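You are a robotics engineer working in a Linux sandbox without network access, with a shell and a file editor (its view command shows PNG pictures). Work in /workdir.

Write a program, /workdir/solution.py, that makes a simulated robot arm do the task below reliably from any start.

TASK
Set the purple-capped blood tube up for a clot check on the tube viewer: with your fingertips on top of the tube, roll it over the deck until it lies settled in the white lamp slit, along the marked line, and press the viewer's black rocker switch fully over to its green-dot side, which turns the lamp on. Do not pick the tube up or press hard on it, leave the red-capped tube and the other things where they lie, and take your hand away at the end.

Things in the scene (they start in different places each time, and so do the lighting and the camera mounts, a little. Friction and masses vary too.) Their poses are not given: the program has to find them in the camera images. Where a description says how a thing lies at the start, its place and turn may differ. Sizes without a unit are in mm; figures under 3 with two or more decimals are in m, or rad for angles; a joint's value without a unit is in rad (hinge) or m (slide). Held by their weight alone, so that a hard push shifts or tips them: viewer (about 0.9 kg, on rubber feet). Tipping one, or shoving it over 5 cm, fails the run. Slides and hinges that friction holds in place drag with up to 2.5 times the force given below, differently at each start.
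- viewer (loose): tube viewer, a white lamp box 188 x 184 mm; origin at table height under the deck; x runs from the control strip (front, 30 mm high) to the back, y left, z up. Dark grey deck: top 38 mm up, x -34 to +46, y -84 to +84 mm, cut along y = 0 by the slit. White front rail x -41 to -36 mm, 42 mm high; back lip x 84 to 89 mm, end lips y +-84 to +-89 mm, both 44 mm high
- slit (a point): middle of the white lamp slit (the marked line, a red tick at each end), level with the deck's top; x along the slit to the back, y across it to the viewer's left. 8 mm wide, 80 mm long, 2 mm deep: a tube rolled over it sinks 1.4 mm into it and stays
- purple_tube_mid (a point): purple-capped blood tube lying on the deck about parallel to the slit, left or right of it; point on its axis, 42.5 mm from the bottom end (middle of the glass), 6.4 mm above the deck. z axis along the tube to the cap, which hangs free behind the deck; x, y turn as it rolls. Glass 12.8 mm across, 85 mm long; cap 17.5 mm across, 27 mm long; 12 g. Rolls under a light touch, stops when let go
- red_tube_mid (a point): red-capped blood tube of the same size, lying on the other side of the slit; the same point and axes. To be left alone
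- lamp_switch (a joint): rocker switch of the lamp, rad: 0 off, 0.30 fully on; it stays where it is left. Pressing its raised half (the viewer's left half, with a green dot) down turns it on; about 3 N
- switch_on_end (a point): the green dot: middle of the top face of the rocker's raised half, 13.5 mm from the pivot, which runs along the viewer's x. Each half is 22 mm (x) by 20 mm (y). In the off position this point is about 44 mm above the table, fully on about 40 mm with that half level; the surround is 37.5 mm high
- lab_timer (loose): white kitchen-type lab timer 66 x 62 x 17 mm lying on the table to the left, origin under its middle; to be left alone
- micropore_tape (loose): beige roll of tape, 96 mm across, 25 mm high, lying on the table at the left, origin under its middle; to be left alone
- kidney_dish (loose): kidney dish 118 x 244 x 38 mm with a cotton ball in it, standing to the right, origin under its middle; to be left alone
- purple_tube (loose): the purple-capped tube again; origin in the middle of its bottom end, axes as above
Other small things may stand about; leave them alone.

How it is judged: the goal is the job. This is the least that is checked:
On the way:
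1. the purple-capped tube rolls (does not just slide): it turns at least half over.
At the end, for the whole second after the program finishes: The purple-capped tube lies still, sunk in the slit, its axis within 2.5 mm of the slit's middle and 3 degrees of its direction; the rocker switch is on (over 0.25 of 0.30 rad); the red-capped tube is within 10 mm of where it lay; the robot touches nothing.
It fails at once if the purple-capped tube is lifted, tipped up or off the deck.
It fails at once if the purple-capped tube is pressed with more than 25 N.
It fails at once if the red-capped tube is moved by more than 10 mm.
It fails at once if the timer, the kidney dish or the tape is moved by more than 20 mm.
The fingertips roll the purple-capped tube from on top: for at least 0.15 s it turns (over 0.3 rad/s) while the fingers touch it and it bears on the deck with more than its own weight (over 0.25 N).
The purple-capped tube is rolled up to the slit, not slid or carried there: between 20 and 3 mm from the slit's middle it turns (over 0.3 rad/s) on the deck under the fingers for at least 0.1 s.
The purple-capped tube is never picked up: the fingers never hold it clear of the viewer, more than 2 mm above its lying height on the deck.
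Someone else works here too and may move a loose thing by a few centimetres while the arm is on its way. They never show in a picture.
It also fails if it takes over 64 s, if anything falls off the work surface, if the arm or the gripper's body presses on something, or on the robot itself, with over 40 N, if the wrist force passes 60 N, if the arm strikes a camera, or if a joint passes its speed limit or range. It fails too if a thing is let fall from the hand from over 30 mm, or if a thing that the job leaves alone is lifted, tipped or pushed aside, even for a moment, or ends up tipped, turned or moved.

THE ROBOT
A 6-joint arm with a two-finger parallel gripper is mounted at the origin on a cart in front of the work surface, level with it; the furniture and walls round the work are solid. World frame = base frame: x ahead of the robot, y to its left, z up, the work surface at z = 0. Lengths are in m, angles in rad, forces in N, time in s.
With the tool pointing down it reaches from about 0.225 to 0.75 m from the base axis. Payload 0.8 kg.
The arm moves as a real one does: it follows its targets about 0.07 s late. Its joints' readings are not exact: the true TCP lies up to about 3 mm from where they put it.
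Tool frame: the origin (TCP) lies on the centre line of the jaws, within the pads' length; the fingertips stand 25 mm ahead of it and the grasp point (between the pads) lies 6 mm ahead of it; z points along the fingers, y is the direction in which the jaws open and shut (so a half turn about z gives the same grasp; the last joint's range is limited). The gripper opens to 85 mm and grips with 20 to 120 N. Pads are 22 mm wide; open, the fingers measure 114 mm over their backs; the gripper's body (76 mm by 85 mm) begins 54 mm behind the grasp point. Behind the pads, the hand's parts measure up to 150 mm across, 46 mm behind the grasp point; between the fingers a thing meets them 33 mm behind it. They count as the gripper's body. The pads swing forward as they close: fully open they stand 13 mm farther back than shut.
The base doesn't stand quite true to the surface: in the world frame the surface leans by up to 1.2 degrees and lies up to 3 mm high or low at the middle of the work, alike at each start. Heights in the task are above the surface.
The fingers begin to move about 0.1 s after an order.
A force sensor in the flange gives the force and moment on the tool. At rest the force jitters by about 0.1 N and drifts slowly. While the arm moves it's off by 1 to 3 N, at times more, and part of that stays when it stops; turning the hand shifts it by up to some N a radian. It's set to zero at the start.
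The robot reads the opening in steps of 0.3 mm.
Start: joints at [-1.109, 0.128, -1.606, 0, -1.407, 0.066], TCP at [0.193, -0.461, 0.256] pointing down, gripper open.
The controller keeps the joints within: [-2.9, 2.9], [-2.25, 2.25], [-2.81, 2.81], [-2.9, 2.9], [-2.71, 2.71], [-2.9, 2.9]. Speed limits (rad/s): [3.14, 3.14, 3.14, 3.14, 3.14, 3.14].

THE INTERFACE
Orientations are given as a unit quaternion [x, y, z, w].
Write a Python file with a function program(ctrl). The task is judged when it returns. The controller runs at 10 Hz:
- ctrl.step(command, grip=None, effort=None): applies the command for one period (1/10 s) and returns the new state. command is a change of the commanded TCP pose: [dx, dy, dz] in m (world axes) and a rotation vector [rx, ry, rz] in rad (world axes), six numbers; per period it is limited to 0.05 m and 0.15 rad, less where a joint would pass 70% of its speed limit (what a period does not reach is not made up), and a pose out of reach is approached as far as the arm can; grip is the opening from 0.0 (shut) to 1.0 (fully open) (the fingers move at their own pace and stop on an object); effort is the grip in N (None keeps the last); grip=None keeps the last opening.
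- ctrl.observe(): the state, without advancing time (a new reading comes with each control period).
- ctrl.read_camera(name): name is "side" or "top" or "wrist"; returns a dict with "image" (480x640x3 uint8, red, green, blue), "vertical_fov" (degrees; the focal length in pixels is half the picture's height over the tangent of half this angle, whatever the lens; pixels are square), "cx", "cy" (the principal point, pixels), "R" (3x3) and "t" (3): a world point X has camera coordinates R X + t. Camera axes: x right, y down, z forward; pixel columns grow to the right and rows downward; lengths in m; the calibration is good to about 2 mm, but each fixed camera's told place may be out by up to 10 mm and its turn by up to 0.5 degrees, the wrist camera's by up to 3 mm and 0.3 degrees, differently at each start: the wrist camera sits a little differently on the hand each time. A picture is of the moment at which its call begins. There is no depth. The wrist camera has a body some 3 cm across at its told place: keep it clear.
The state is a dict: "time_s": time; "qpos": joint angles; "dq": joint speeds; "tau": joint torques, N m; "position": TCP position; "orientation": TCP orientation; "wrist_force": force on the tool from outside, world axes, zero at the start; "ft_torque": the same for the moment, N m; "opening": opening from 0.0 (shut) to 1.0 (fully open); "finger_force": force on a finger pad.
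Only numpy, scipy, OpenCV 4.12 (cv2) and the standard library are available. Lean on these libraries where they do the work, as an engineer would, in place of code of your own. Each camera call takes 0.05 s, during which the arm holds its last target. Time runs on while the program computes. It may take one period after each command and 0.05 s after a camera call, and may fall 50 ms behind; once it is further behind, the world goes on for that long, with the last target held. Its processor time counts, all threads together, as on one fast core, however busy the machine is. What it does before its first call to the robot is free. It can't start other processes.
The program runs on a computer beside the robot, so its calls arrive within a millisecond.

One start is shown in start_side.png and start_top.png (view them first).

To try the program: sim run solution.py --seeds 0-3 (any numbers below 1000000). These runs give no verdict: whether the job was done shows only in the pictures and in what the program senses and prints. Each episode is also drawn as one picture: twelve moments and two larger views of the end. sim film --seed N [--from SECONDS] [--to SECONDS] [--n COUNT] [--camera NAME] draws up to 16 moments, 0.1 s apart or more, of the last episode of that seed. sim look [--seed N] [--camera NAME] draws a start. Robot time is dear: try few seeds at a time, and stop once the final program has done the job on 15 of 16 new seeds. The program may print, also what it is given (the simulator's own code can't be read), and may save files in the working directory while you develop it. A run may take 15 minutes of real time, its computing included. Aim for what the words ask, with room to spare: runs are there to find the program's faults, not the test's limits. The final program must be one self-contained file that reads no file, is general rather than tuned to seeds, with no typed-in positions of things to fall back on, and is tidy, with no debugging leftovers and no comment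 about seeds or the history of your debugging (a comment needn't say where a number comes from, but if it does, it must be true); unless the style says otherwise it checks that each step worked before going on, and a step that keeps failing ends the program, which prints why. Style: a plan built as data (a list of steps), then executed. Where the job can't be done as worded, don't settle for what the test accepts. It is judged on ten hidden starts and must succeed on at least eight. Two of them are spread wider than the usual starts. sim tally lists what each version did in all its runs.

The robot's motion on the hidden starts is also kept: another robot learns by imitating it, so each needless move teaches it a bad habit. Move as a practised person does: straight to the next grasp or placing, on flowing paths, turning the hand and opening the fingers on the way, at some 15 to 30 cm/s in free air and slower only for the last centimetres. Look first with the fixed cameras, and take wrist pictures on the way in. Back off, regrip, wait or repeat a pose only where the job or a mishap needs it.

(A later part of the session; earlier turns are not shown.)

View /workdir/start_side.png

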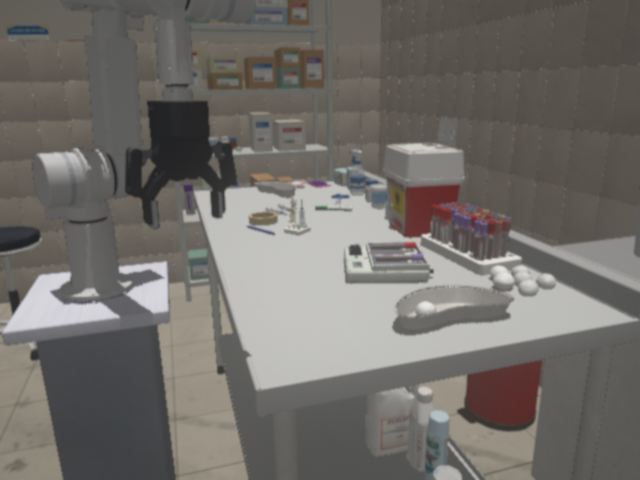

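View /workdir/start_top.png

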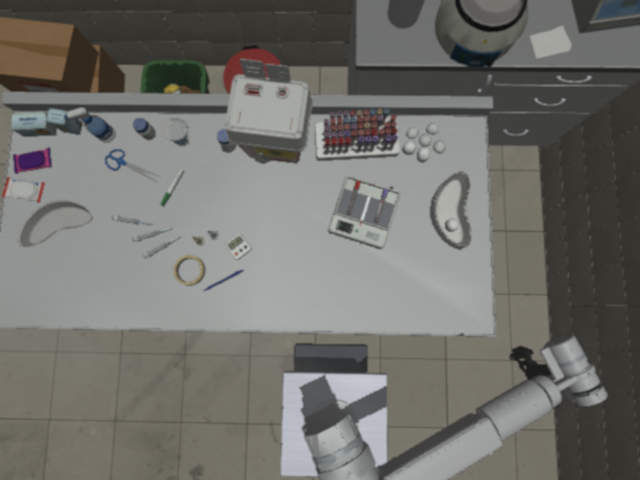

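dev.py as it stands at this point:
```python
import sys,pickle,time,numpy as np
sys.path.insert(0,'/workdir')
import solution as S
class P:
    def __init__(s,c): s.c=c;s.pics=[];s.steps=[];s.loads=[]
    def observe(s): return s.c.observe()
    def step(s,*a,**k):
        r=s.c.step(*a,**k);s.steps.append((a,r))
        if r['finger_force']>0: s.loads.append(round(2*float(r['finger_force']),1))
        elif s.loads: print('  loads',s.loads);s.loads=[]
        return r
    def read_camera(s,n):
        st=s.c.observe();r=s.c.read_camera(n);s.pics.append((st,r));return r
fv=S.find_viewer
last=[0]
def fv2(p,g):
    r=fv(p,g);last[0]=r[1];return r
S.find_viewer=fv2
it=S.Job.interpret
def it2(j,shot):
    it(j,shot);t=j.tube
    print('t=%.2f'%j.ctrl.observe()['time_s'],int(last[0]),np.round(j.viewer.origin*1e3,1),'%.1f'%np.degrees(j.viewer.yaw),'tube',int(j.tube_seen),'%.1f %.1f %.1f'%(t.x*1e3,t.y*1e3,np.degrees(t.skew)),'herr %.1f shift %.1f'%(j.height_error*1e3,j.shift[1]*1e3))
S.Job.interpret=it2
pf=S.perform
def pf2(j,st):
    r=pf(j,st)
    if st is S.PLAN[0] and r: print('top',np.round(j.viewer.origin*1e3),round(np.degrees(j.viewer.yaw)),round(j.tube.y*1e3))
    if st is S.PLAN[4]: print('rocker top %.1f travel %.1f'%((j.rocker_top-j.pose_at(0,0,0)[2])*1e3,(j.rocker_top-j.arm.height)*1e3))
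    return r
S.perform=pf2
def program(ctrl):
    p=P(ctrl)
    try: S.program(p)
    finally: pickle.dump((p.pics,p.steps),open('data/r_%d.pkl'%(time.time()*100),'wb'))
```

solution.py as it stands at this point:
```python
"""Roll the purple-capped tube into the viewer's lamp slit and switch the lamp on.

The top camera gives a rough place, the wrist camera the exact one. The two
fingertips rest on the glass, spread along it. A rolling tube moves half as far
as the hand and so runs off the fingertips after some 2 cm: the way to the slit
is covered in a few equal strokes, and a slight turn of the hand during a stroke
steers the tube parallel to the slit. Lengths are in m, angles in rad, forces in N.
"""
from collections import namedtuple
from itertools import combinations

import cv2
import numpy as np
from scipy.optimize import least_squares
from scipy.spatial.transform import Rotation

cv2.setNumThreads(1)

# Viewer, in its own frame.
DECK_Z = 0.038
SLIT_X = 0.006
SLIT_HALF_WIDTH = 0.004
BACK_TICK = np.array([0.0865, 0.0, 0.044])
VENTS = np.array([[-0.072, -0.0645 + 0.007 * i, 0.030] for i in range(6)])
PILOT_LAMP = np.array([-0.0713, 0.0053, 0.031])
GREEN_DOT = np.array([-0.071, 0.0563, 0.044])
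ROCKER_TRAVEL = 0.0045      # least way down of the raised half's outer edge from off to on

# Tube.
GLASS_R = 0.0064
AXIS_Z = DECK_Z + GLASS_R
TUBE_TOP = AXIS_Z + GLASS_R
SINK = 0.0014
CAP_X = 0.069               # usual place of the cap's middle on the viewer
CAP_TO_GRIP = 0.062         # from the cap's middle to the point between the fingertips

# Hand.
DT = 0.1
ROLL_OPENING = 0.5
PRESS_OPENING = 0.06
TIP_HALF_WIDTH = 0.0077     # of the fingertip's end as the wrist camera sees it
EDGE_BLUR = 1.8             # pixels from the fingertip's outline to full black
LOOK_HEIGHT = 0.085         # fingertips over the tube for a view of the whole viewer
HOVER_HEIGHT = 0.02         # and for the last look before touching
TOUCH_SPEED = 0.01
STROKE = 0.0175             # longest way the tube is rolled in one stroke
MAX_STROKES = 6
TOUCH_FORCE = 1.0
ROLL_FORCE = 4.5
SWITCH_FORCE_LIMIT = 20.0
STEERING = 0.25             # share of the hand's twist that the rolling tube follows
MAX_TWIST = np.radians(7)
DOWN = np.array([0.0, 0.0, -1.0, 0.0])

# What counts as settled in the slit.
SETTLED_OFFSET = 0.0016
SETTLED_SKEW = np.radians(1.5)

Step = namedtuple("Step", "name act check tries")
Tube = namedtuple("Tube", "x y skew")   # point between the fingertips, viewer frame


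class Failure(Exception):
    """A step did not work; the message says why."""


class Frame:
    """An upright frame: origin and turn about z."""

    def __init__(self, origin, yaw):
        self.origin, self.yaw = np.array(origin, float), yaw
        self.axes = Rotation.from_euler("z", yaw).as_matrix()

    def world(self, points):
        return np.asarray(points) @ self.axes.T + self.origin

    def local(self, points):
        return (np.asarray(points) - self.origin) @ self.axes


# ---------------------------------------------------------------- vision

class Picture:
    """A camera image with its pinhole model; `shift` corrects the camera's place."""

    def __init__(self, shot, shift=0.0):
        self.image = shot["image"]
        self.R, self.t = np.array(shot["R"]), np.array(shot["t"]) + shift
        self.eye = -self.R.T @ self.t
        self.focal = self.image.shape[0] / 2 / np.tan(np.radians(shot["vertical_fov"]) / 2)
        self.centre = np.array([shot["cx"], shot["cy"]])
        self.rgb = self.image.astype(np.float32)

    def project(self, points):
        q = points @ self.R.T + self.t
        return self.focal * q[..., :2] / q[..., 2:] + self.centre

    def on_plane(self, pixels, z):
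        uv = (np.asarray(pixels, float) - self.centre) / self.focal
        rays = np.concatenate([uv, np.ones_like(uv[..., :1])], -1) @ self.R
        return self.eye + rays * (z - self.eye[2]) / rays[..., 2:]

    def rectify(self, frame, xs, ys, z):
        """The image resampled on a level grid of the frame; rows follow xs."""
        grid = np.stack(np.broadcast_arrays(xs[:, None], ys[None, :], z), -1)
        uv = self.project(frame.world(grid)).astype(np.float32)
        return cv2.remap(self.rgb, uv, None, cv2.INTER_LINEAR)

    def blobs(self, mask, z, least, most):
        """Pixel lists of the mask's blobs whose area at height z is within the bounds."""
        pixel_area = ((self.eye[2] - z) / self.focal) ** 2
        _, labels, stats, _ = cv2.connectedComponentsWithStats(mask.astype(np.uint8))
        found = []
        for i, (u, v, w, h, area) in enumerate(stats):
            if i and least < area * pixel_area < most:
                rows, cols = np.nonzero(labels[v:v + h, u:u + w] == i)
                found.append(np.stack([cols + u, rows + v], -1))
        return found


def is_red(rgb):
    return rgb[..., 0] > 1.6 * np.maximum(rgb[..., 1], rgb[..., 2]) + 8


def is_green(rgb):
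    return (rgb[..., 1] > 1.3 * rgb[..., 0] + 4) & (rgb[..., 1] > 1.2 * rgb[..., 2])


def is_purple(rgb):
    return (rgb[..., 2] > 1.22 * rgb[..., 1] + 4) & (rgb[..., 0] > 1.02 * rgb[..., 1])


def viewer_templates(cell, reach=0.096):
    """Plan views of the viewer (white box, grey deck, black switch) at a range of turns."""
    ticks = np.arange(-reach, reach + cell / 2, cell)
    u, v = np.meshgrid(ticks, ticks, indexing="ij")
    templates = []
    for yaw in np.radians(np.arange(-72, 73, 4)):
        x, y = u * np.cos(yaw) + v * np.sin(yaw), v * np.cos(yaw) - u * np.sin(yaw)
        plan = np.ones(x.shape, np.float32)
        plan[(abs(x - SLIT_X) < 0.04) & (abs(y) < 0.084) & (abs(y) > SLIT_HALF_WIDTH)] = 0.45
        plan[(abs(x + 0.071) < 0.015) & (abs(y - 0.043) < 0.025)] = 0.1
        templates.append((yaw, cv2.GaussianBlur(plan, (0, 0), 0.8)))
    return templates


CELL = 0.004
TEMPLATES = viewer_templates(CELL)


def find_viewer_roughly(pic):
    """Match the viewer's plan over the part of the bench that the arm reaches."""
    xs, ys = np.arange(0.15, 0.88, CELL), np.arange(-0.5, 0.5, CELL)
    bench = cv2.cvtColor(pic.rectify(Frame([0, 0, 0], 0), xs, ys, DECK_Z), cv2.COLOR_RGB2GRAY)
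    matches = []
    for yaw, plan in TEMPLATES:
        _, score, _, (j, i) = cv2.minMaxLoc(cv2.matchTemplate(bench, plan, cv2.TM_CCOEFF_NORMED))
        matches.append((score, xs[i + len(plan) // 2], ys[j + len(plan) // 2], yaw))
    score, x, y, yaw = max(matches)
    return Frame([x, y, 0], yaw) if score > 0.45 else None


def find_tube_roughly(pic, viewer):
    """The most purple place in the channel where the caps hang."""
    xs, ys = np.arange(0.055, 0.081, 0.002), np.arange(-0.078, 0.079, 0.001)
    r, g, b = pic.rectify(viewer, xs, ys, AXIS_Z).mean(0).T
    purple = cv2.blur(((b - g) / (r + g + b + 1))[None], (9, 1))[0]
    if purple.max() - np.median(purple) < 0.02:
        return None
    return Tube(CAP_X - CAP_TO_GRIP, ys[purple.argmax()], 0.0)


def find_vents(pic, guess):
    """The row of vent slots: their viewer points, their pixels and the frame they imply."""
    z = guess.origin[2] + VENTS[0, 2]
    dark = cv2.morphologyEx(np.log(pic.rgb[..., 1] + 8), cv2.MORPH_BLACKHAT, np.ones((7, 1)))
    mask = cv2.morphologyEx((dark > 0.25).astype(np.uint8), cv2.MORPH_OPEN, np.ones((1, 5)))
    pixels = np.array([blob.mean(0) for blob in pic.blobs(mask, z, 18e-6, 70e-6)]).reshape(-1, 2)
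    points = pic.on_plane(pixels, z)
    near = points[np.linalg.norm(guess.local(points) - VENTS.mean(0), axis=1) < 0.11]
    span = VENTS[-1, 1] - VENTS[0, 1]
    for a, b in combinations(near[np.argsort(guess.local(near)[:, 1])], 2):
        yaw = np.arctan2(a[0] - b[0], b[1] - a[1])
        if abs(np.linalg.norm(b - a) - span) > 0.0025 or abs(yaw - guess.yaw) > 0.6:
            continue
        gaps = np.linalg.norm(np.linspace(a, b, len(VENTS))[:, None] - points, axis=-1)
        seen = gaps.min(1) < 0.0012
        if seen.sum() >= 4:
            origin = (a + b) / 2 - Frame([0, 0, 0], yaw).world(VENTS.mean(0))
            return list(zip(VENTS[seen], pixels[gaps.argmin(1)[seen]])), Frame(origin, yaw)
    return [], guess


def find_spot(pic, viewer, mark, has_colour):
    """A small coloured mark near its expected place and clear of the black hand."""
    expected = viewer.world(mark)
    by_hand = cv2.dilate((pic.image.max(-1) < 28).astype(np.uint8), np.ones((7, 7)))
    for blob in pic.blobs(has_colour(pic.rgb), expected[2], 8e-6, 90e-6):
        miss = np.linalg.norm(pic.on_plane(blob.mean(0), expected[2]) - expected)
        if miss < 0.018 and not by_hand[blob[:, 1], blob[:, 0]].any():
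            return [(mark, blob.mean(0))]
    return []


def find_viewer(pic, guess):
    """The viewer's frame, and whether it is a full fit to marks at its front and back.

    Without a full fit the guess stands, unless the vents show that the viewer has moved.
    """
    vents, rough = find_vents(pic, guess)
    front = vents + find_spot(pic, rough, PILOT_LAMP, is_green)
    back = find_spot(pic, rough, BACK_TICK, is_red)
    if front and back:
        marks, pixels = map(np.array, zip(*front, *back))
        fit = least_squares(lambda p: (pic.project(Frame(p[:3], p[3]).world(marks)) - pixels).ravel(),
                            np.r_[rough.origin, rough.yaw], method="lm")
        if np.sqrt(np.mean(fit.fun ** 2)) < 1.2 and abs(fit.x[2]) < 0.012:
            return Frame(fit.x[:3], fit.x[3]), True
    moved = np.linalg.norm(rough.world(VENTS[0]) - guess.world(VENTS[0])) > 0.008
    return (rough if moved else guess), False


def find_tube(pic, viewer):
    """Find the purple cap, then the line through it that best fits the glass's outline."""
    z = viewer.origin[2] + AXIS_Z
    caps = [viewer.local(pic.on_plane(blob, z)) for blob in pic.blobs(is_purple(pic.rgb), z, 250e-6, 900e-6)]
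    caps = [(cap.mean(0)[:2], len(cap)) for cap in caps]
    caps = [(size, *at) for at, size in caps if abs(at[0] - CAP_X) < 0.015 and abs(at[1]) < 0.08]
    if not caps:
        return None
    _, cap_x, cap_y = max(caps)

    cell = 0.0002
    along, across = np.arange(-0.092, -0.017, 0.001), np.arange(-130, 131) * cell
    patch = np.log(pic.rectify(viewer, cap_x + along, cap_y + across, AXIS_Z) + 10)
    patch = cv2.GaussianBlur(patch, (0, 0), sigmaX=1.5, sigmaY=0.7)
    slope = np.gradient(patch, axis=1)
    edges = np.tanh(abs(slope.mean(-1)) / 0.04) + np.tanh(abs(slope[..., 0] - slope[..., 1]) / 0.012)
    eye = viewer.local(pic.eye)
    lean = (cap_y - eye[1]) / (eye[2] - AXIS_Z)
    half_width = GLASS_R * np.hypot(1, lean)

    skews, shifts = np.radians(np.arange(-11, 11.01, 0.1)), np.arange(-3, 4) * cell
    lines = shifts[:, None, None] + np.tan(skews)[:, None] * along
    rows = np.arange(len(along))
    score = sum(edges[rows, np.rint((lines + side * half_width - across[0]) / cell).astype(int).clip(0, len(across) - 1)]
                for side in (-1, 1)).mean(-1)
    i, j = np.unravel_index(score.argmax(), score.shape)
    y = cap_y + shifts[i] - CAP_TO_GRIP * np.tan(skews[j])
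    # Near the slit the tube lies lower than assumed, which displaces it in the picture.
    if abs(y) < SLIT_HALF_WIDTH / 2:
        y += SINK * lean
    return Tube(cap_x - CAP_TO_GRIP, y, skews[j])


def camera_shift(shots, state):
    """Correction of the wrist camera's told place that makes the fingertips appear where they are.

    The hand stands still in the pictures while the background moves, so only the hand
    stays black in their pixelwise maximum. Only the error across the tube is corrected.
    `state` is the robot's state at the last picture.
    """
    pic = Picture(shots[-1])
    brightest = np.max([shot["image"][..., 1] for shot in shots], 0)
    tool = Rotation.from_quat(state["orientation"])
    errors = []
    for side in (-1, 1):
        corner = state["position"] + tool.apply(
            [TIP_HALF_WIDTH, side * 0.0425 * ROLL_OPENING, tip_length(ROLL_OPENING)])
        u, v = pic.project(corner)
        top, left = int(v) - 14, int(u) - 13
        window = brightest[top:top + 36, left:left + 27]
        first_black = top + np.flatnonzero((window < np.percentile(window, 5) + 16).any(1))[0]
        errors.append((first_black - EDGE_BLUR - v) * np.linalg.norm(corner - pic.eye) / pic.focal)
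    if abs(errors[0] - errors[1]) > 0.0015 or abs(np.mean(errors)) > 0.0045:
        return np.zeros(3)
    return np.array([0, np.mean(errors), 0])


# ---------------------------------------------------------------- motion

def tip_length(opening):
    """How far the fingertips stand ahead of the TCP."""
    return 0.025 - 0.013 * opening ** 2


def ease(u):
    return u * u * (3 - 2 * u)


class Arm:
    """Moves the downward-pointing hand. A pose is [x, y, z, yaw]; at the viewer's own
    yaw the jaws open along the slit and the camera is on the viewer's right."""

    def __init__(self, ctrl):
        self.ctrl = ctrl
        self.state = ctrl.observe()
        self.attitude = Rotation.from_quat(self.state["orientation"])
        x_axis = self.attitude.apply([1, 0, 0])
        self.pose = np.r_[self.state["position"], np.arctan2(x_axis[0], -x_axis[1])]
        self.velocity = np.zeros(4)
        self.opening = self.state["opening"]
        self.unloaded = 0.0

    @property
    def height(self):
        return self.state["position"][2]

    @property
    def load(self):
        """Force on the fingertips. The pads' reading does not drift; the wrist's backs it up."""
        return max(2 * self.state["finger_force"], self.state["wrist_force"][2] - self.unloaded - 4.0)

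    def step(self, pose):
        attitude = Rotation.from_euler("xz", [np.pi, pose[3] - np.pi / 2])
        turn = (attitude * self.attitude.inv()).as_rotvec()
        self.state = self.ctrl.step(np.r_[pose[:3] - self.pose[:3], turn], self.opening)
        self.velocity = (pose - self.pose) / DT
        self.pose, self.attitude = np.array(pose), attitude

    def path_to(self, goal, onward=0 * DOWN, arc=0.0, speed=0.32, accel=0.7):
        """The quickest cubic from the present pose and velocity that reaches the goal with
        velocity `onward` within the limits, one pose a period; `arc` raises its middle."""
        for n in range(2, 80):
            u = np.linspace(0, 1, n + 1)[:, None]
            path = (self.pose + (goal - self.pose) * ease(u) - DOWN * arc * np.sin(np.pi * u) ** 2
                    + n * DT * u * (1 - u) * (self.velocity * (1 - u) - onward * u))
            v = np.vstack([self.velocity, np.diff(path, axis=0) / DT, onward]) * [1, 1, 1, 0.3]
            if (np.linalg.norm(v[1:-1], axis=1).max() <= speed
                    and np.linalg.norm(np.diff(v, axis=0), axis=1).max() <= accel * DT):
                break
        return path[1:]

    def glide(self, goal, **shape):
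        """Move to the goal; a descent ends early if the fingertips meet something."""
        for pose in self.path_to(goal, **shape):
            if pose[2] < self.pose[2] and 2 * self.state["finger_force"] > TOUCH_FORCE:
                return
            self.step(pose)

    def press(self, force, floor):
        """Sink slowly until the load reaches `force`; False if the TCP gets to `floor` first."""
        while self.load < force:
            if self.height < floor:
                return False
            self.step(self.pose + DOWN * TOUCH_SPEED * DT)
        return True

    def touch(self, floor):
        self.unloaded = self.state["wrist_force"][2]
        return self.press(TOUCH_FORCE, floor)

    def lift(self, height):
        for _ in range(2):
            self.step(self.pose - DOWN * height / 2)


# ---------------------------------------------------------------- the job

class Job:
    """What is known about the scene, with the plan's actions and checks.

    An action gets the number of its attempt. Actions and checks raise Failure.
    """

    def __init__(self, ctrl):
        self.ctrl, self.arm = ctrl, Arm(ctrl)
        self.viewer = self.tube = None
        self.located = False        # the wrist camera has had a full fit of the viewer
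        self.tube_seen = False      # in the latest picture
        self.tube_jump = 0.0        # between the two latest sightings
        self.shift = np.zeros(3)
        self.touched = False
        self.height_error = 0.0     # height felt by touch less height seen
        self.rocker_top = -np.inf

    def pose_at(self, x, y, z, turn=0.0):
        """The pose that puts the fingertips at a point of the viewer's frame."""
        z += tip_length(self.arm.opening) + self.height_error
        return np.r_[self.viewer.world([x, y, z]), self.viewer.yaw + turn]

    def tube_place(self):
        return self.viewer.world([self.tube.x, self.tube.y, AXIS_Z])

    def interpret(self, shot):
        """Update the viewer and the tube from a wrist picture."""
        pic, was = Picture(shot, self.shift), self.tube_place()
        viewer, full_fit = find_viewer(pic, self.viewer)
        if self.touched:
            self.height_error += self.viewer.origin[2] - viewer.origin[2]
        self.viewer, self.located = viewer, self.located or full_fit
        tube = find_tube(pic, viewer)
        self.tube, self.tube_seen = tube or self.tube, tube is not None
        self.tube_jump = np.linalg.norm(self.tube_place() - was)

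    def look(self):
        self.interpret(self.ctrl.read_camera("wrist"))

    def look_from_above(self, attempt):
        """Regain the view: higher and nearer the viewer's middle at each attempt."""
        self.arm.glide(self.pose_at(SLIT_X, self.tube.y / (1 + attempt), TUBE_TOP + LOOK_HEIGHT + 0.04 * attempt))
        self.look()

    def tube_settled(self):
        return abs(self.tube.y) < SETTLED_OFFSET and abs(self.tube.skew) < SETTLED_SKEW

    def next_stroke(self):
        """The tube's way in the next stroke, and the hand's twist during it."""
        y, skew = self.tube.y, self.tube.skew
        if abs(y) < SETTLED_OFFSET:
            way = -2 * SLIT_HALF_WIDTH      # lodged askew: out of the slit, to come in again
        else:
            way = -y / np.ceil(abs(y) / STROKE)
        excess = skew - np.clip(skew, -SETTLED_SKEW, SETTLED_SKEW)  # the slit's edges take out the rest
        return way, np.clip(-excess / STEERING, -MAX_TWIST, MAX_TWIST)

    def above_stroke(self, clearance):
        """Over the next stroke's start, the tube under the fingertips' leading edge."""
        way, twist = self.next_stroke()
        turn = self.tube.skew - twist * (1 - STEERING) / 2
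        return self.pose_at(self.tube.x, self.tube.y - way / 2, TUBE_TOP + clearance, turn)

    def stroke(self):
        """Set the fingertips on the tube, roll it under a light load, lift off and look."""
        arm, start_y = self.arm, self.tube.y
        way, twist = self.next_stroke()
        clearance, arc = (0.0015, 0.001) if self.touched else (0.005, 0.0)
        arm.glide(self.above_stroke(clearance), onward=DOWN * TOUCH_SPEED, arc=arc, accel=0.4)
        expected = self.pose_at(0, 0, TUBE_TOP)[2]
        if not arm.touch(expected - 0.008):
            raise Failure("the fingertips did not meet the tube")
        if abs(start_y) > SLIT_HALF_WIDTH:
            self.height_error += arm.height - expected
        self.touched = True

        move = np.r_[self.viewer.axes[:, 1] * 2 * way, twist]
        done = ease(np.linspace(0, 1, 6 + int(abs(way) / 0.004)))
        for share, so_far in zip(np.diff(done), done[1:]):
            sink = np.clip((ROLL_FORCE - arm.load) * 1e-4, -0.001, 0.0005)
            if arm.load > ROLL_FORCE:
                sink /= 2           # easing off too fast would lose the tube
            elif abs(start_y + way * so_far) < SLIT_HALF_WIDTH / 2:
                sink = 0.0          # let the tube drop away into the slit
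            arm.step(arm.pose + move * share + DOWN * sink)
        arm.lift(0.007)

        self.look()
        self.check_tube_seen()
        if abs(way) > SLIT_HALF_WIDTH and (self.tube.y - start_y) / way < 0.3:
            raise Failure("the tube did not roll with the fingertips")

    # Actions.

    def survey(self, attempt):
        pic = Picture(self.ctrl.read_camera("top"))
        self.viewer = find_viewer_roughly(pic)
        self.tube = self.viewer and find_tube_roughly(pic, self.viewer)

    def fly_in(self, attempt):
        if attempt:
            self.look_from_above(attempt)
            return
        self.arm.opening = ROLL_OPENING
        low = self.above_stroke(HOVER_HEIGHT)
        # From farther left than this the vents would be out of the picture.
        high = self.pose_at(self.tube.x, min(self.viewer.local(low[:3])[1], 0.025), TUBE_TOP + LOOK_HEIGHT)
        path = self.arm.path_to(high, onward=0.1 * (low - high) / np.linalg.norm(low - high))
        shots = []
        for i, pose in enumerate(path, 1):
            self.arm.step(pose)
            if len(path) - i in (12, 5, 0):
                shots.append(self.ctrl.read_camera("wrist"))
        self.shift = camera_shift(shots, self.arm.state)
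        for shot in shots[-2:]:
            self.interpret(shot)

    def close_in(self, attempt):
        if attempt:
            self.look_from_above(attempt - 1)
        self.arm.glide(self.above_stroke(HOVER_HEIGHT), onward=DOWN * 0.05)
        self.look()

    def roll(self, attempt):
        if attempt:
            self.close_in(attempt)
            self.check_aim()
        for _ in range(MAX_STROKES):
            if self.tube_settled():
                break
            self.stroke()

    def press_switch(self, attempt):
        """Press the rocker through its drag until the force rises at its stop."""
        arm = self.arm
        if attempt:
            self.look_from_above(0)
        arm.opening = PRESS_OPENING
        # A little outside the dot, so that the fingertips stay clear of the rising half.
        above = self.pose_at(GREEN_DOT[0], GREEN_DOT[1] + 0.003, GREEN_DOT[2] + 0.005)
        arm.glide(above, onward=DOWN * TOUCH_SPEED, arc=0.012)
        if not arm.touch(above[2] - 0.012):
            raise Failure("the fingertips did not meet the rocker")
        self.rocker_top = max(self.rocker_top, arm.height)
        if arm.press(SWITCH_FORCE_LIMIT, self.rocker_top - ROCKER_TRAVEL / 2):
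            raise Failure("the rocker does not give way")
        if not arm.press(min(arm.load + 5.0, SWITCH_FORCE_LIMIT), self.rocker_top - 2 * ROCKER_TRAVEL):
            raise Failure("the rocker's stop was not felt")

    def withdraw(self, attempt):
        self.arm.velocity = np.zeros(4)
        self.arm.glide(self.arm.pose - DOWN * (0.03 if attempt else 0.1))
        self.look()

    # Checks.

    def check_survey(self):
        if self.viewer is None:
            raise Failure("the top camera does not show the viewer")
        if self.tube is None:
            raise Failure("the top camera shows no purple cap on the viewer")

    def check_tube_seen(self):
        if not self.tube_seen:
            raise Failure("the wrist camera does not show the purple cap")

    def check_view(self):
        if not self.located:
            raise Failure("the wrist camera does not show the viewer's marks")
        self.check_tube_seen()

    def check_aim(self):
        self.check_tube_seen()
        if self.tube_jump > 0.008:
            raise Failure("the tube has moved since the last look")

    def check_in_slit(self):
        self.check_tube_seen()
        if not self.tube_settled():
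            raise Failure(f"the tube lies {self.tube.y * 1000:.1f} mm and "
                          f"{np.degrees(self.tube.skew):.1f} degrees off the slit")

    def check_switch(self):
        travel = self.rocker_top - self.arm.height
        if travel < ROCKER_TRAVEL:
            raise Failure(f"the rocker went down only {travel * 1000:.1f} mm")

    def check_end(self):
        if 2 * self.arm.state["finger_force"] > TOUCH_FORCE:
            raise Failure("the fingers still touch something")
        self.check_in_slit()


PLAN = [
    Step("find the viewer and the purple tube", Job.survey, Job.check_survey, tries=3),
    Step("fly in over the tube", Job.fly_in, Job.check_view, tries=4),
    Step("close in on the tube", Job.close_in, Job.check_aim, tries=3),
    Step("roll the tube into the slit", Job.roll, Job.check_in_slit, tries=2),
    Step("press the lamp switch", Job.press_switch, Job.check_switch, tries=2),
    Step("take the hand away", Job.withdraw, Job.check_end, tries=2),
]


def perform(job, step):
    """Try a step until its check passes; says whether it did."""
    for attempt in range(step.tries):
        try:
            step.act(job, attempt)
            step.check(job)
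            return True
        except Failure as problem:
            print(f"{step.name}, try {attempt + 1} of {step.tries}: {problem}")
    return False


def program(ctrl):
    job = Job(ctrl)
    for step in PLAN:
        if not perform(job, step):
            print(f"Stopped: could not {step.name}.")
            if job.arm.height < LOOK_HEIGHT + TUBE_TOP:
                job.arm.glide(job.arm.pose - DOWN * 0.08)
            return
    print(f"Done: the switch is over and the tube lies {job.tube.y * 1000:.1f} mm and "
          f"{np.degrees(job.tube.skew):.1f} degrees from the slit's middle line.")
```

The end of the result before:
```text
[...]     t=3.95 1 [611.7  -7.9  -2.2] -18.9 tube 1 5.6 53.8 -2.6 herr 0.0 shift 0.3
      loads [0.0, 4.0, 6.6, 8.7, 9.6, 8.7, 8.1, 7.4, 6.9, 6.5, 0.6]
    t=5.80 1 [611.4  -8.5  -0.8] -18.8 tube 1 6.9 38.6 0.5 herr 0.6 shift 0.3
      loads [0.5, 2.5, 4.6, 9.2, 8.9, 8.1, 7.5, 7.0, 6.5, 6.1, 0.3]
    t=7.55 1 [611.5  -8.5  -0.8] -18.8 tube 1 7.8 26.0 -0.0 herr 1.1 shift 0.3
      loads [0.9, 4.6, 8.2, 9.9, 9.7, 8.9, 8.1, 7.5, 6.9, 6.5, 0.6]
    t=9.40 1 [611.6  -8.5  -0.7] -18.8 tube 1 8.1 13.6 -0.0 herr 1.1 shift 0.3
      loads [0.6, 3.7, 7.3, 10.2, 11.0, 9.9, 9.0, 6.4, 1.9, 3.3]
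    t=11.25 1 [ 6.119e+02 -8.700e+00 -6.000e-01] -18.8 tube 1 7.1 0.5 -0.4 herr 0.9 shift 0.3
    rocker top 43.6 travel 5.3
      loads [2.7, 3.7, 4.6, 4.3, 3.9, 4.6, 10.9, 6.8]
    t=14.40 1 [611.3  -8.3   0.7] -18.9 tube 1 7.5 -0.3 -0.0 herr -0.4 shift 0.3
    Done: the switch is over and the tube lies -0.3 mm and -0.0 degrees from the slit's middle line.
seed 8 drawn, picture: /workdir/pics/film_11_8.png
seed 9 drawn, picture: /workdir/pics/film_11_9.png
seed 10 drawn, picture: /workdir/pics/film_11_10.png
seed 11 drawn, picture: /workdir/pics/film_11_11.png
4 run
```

```bash
cd /workdir; cat > t3.py <<'E'
import pickle,glob,numpy as np,cv2
from solution import *
np.set_printoptions(precision=1,suppress=True,linewidth=200)
fs=sorted(glob.glob('data/r_*'))[-4:]
R={}
for f in fs:
    L=pickle.load(open(f,'rb'))[0];v=find_viewer_roughly(Picture(L[0][1]));R[round(v.origin[1]*1e3)]=(L,v)
ims=[]
for k,i in((-116,3),(100,-2),(100,-1),(16,-1)):
    L,v=R[k];v=find_viewer(Picture(L[3][1]),v)[0];p=Picture(L[i][1]);im=p.image.copy()
    print(k,i,len(find_vents(p,v)[0]),find_spot(p,v,PILOT_LAMP,is_green),find_spot(p,v,BACK_TICK,is_red))
    print([(b.mean(0),len(b)*((p.eye[2]-.045)/p.focal)**2*1e6) for b in p.blobs(is_purple(p.rgb),.045,20e-6,1)])
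    u,w=p.project(v.world(BACK_TICK)).astype(int);print(im[w,u-5:u+6].T)
    ims.append(cv2.resize(im[...,::-1],None,fx=1.4,fy=1.4))
cv2.imwrite('m.png',np.vstack([np.hstack(ims[:2]),np.hstack(ims[2:])]))
E
python3 t3.py
```

View /workdir/m.png

```text
-116 3 6 [(array([-0.1,  0. ,  0. ]), array([447.4, 213.3]))] [(array([0.1, 0. , 0. ]), array([212.1, 222.9]))]
[(array([243. , 303.3]), np.float64(228.36285791915776))]
[[183 181 181 179 179 178 178 176 171 144  91]
 [181 170 136  76  69  67  69  66  66  71  77]
 [172 163 129  74  64  63  64  63  62  66  73]]
100 -2 6 [(array([-0.1,  0. ,  0. ]), array([490.1, 311.5]))] []
[(array([187.1, 320. ]), np.float64(344.32044535297325))]
[[231 231 230 230 230 219 180 162 162 153 155]
 [132  60  45  45  47  59  90 122 127 120 119]
 [117  53  39  39  43  67 124 172 178 170 171]]
100 -1 0 [(array([-0.1,  0. ,  0. ]), array([323.3, 156.9]))] []
[(array([ 89.5, 150.3]), np.float64(461.52309618972265))]
[[200 194 179 150 142 144 145 145 133 126 141]
 [163  83  48  74 106 110 111 111 101  96 106]
 [147  74  54 105 151 159 160 161 148 139 156]]
16 -1 6 [(array([-0.1,  0. ,  0. ]), array([324. , 159.5]))] [(array([0.1, 0. , 0. ]), array([ 67.5, 151.9]))]
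[(array([101. , 151.6]), np.float64(469.8199325617174))]
[[163 161 161 161 159 161 161 161 157 137 118]
 [157 131  68  33  25  28  28  28  31  49  92]
 [145 120  62  28  22  24  25  25  27  42  81]]
```

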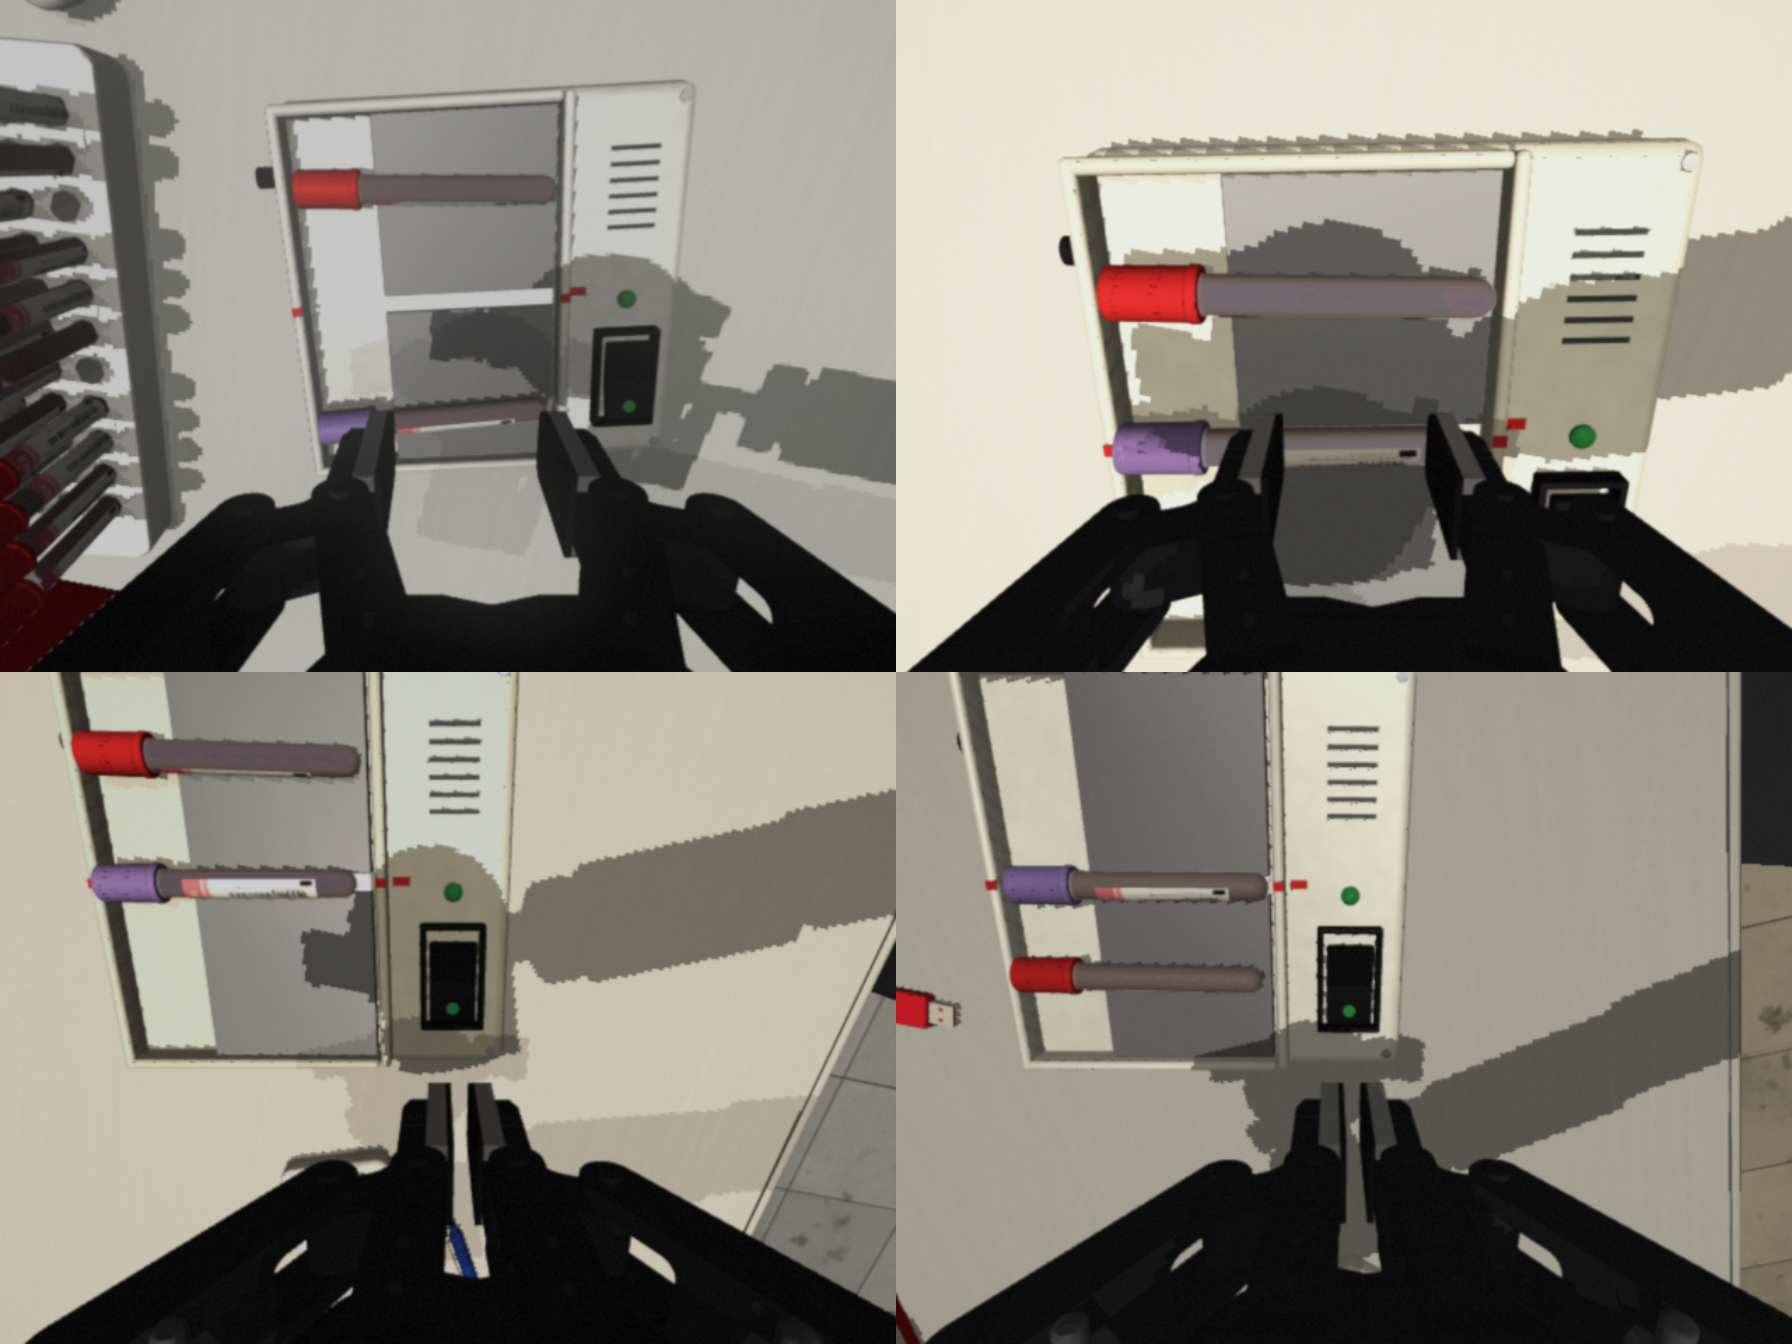

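```bash
cd /workdir; python3 - <<'E'
s=open('solution.py').read()
def rep(a,b):
    global s
    assert s.count(a)==1,a
    s=s.replace(a,b)
rep('''        low = self.above_stroke(HOVER_HEIGHT)
        # From farther left than this the vents would be out of the picture.
        high = self.pose_at(self.tube.x, min(self.viewer.local(low[:3])[1], 0.025), TUBE_TOP + LOOK_HEIGHT)
        path = self.arm.path_to(high, onward=0.1 * (low - high) / np.linalg.norm(low - high))
''','''        path = self.arm.path_to(self.above_stroke(LOOK_HEIGHT), onward=DOWN * 0.1)
''')
rep('''STEERING = 0.25             # share of the hand's twist that the rolling tube follows
MAX_TWIST = np.radians(7)
''','')
rep('''    def next_stroke(self):
        """The tube's way in the next stroke, and the hand's twist during it."""
        y, skew = self.tube.y, self.tube.skew
        if abs(y) < SETTLED_OFFSET:
            way = -2 * SLIT_HALF_WIDTH      # lodged askew: out of the slit, to come in again
        else:
            way = -y / np.ceil(abs(y) / STROKE)
        excess = skew - np.clip(skew, -SETTLED_SKEW, SETTLED_SKEW)  # the slit's edges take out the rest
        return way, np.clip(-excess / STEERING, -MAX_TWIST, MAX_TWIST)
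''','''    def next_way(self):
        """How far across the deck the next stroke is to roll the tube."""
        y = self.tube.y
        if abs(y) < SETTLED_OFFSET:
            return -2 * SLIT_HALF_WIDTH     # lodged askew: out of the slit, to come in again
        return -y / np.ceil(abs(y) / STROKE)
''')
rep('''        way, twist = self.next_stroke()
        turn = self.tube.skew - twist * (1 - STEERING) / 2
        return self.pose_at(self.tube.x, self.tube.y - way / 2, TUBE_TOP + clearance, turn)
''','''        return self.pose_at(self.tube.x, self.tube.y - self.next_way() / 2, TUBE_TOP + clearance, self.tube.skew)
''')
rep('''        arm, start_y = self.arm, self.tube.y
        way, twist = self.next_stroke()
''','''        arm, start_y, way = self.arm, self.tube.y, self.next_way()
''')
rep('''        move = np.r_[self.viewer.axes[:, 1] * 2 * way, twist]
''','''        # On the way, square the tube to the slit and keep its ends off the rail and the lip.
        lengthwise = np.clip(CAP_X - CAP_TO_GRIP - self.tube.x, -0.0015, 0.0015)
        move = np.r_[self.viewer.axes @ [lengthwise, 2 * way, 0], -self.tube.skew]
''')
rep("CAP_X = 0.069               # usual place of the cap's middle on the viewer","CAP_X = 0.068               # the cap's middle when the tube lies midway between rail and lip")
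rep('''            sink = np.clip((ROLL_FORCE - arm.load) * 1e-4, -0.001, 0.0005)
            if arm.load > ROLL_FORCE:
                sink /= 2           # easing off too fast would lose the tube
            elif abs(start_y + way * so_far) < SLIT_HALF_WIDTH / 2:
                sink = 0.0          # let the tube drop away into the slit
''','''            # The load lags the target, so the hand holds its height until it is under way.
            sink = np.clip((ROLL_FORCE - arm.load) * 1e-4, -0.001, 0.0004)
            if so_far < 0.2 or abs(start_y + way * so_far) < SLIT_HALF_WIDTH / 2:
                sink = min(sink, 0.0)
''')
rep("            # The load lags the target, so the hand holds its height until it is under way.\n","")
rep('''            if so_far < 0.2 or''','''            # No sinking while the load still builds up, nor after the tube as it drops into the slit.
            if so_far < 0.2 or''')
rep("ROLL_FORCE = 4.5","ROLL_FORCE = 4.0")
rep("ROCKER_TRAVEL = 0.0045      # least way down","ROCKER_TRAVEL = 0.004       # least way down")
rep("self.rocker_top - ROCKER_TRAVEL / 2","self.rocker_top - 0.6 * ROCKER_TRAVEL")
rep("self.rocker_top - 2 * ROCKER_TRAVEL","self.rocker_top - 2.5 * ROCKER_TRAVEL")
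rep('''        pixel_area = ((self.eye[2] - z) / self.focal) ** 2
        _, labels, stats, _ = cv2.connectedComponentsWithStats(mask.astype(np.uint8))
        found = []
        for i, (u, v, w, h, area) in enumerate(stats):
            if i and least < area * pixel_area < most:
''','''        _, labels, stats, middles = cv2.connectedComponentsWithStats(mask.astype(np.uint8))
        depths = (self.on_plane(middles, z) - self.eye) @ self.R[2]
        found = []
        for i, (u, v, w, h, count) in enumerate(stats):
            if i and least < count * (depths[i] / self.focal) ** 2 < most:
''')
rep("z, 250e-6, 900e-6)]","z, 350e-6, 900e-6)]")
rep("z, 18e-6, 70e-6)","z, 15e-6, 85e-6)")
open('solution.py','w').write(s)
E
cat > t4.py <<'E'
import pickle,glob,sys,numpy as np,cv2
from solution import *
np.set_printoptions(precision=1,suppress=True,linewidth=200)
for f in sorted(glob.glob('data/r_*'))[-int(sys.argv[1]):]:
    L=pickle.load(open(f,'rb'))[0];v=find_viewer_roughly(Picture(L[0][1]));o=[]
    for s,c in L[2:]:
        p=Picture(c);n=len(find_vents(p,v)[0]);v,ok=find_viewer(p,v)
        A=[int(len(b)*((p.on_plane(b.mean(0),.045)-p.eye)@p.R[2]/p.focal)**2*1e6) for b in p.blobs(is_purple(p.rgb),.045,100e-6,1)]
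        o.append('%d%s %s'%(n,'+' if ok else '-',A))
    print(v.origin*1e3,*o)
E
python3 t4.py 6; sim run dev.py --seeds 12-15
```

```text
[594.6 -89.    1.7] 6+ [452] 6+ [444] 6+ [444] 6- [464] 6+ [476] 6+ [476] 6+ [458] 6+ [463] 6+ [466]
[594.6 -89.    1.6] 6+ [452] 6+ [444] 6+ [444] 6- [463] 6- [477] 6+ [471] 6+ [456] 6+ [463] 6+ [465]
[543.1  14.9  -1.3] 4+ [413] 6+ [424] 6- [439] 6+ [451] 6+ [449] 6+ [439] 6+ [447]
[611.6  -8.1   0.5] 0+ [415] 6+ [434] 0+ [439] 6+ [454] 6+ [455] 6+ [459] 6+ [453] 6+ [453]
[580.5 105.7  -0.4] 5+ [413] 6+ [411] 6+ [418] 6+ [438] 6+ [439] 6+ [430] 6- [438]
[ 666.2 -116.6    4.6] 4+ [396] 6+ [278] 6+ [196, 285, 363, 397] 6+ [423] 6+ [431] 6+ [434] 6+ [435] 6+ [429] 6+ [428]
seed 12: ran (14.45 s)
  peaks (forces smoothed over 0.04 s; joint_speed as a share of its limit): {'wrist_N': 14.72, 'joint_speed': 0.27}
  printed:
    top [650.  20.   0.] -12 -50
    t=3.30 1 [653.7  14.2   1.9] -12.5 tube 1 8.3 -43.6 -2.9 herr 0.0 shift -1.6
    t=3.30 1 [653.1  14.2   1.6] -12.7 tube 1 8.0 -43.3 -2.8 herr 0.0 shift -1.6
    t=3.85 0 [653.1  14.2   1.6] -12.7 tube 1 8.2 -43.2 -2.6 herr 0.0 shift -1.6
      loads [4.6, 6.6, 5.8, 4.2, 5.0, 5.1, 4.7, 4.4, 4.0, 1.2]
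    t=5.90 1 [652.6  14.1   1.9] -12.7 tube 1 5.3 -29.8 -1.0 herr -0.4 shift -1.6
      loads [5.6, 7.7, 6.4, 5.2, 4.6, 4.9, 5.1, 4.8, 4.2, 1.1]
    t=7.85 1 [652.4  14.    2. ] -12.7 tube 1 5.1 -14.7 -0.5 herr -0.8 shift -1.6
      loads [5.6, 8.1, 6.8, 5.3, 4.6, 4.8, 4.7, 2.2, 0.1]
    t=9.80 1 [652.4  14.1   1.8] -12.8 tube 1 4.7 0.6 -0.0 herr -0.9 shift -1.6
    rocker top 42.6 travel 5.4
      loads [3.5, 4.5, 5.4, 5.5, 5.3, 5.1, 7.8, 12.7, 9.5]
    t=13.15 1 [652.5  13.9   2.2] -12.9 tube 1 5.7 0.5 -0.3 herr -1.3 shift -1.6
    Done: the switch is over and the tube lies 0.5 mm and -0.3 degrees from the slit's middle line.
seed 13: ran (14.95 s)
  peaks (forces smoothed over 0.04 s; joint_speed as a share of its limit): {'wrist_N': 13.13, 'joint_speed': 0.28}
  printed:
    top [678. 172.   0.] -12 -41
    t=3.90 1 [672.5 172.5  -2.3] -9.3 tube 1 8.0 -41.6 -4.7 herr 0.0 shift -1.2
    t=3.90 1 [672.1 172.3  -1.8] -9.4 tube 1 7.9 -41.8 -3.6 herr 0.0 shift -1.2
    t=4.45 0 [672.1 172.3  -1.8] -9.4 tube 1 8.5 -42.0 -3.5 herr 0.0 shift -1.2
      loads [2.6, 5.1, 4.6, 4.1, 4.2, 4.4, 4.5, 4.2, 3.9, 1.1]
    t=6.40 1 [672.  172.2  -1.7] -9.5 tube 1 5.6 -28.8 -0.7 herr 0.3 shift -1.2
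      loads [5.3, 6.9, 5.8, 4.6, 4.8, 5.1, 4.9, 4.8, 4.3, 1.2]
    t=8.35 1 [671.7 172.1  -1.6] -9.5 tube 1 5.0 -14.5 0.1 herr -0.2 shift -1.2
      loads [5.8, 7.3, 5.7, 5.0, 4.8, 5.2, 4.6, 2.5, 0.1]
    t=10.30 1 [671.7 172.1  -1.6] -9.5 tube 1 4.6 0.4 -0.0 herr -0.5 shift -1.2
    rocker top 42.6 travel 5.3
      loads [3.7, 4.2, 5.0, 5.4, 5.5, 5.5, 7.1, 11.5, 8.9]
    t=13.65 1 [671.5 171.8  -1.8] -9.4 tube 1 5.5 0.5 -0.0 herr -0.2 shift -1.2
    Done: the switch is over and the tube lies 0.5 mm and -0.0 degrees from the slit's middle line.
seed 14: ran (14.25 s)
  peaks (forces smoothed over 0.04 s; joint_speed as a share of its limit): {'wrist_N': 14.36, 'joint_speed': 0.22}
  printed:
    top [ 650. -156.    0.] 12 55
    t=3.00 1 [ 653.8 -163.4    3.6] 14.6 tube 1 8.2 50.1 1.2 herr 0.0 shift -0.4
    t=3.00 1 [ 653.1 -163.3    3.6] 14.6 tube 1 7.0 50.0 1.0 herr 0.0 shift -0.4
    t=3.55 1 [ 652.5 -163.5    3.9] 14.5 tube 1 7.8 50.1 1.4 herr 0.0 shift -0.4
      loads [3.6, 6.5, 6.3, 6.5, 5.0, 4.7, 5.3, 5.3, 5.1, 4.9, 1.4]
    t=5.80 1 [ 652.4 -163.5    3.8] 14.5 tube 1 5.0 33.0 0.5 herr -1.3 shift -0.4
      loads [0.0, 6.5, 9.3, 7.5, 7.0, 6.1, 5.6, 5.4, 5.2, 5.1, 5.0]
    t=7.85 1 [ 652.6 -163.4    3.8] 14.5 tube 1 5.8 16.5 -0.5 herr -1.1 shift -0.4
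      loads [6.1, 9.1, 6.1, 7.9, 6.7, 6.1, 5.6, 2.7, 2.9, 1.6]
    t=9.90 1 [ 652.5 -163.4    3.7] 14.5 tube 1 5.1 0.8 -0.1 herr -1.0 shift -0.4
    rocker top 44.5 travel 5.2
      loads [1.5, 5.0, 6.0, 6.1, 6.1, 6.5, 11.6, 7.9]
    t=12.95 1 [ 653.5 -163.9    4.4] 14.6 tube 1 5.9 0.5 -0.0 herr -1.6 shift -0.4
    Done: the switch is over and the tube lies 0.5 mm and -0.0 degrees from the slit's middle line.
seed 15: ran (14.95 s)
  peaks (forces smoothed over 0.04 s; joint_speed as a share of its limit): {'wrist_N': 13.32, 'joint_speed': 0.3}
  printed:
    top [602. 156.   0.] -20 42
    t=4.10 1 [610.4 153.4  -2.1] -18.2 tube 1 7.2 42.4 -1.9 herr 0.0 shift -1.2
    t=4.10 1 [609.3 151.7  -2.5] -18.1 tube 1 7.0 41.9 -1.1 herr 0.0 shift -1.2
    t=4.65 1 [608.6 150.9  -2.6] -18.1 tube 1 7.4 42.2 -1.2 herr 0.0 shift -1.2
      loads [0.0, 4.1, 8.3, 7.9, 6.5, 5.6, 4.9, 4.6, 4.6, 4.6, 0.1]
    t=6.70 1 [608.6 150.8  -0.7] -18.1 tube 1 6.5 27.2 -0.3 herr -2.1 shift -1.2
      loads [0.0, 1.7, 5.7, 6.5, 5.8, 5.3, 4.9, 5.2, 4.8, 5.1, 0.1]
    t=8.45 1 [ 6.087e+02  1.508e+02 -6.000e-01] -18.1 tube 1 6.5 14.3 -0.8 herr -1.7 shift -1.2
      loads [4.1, 8.8, 8.2, 6.9, 6.1, 5.4, 3.9, 0.1, 1.4]
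    t=10.40 1 [ 6.090e+02  1.509e+02 -5.000e-01] -18.1 tube 1 5.1 0.9 -0.6 herr -1.9 shift -1.2
    rocker top 42.6 travel 4.7
      loads [2.3, 3.1, 3.5, 3.6, 3.3, 6.9, 11.7, 8.8]
    t=13.65 1 [ 6.086e+02  1.512e+02 -2.000e-01] -18.3 tube 1 6.2 0.7 -0.2 herr -2.3 shift -1.2
    Done: the switch is over and the tube lies 0.7 mm and -0.2 degrees from the slit's middle line.
seed 12 drawn, picture: /workdir/pics/film_15_12.png
seed 13 drawn, picture: /workdir/pics/film_15_13.png
seed 14 drawn, picture: /workdir/pics/film_15_14.png
seed 15 drawn, picture: /workdir/pics/film_15_15.png
4 run
```

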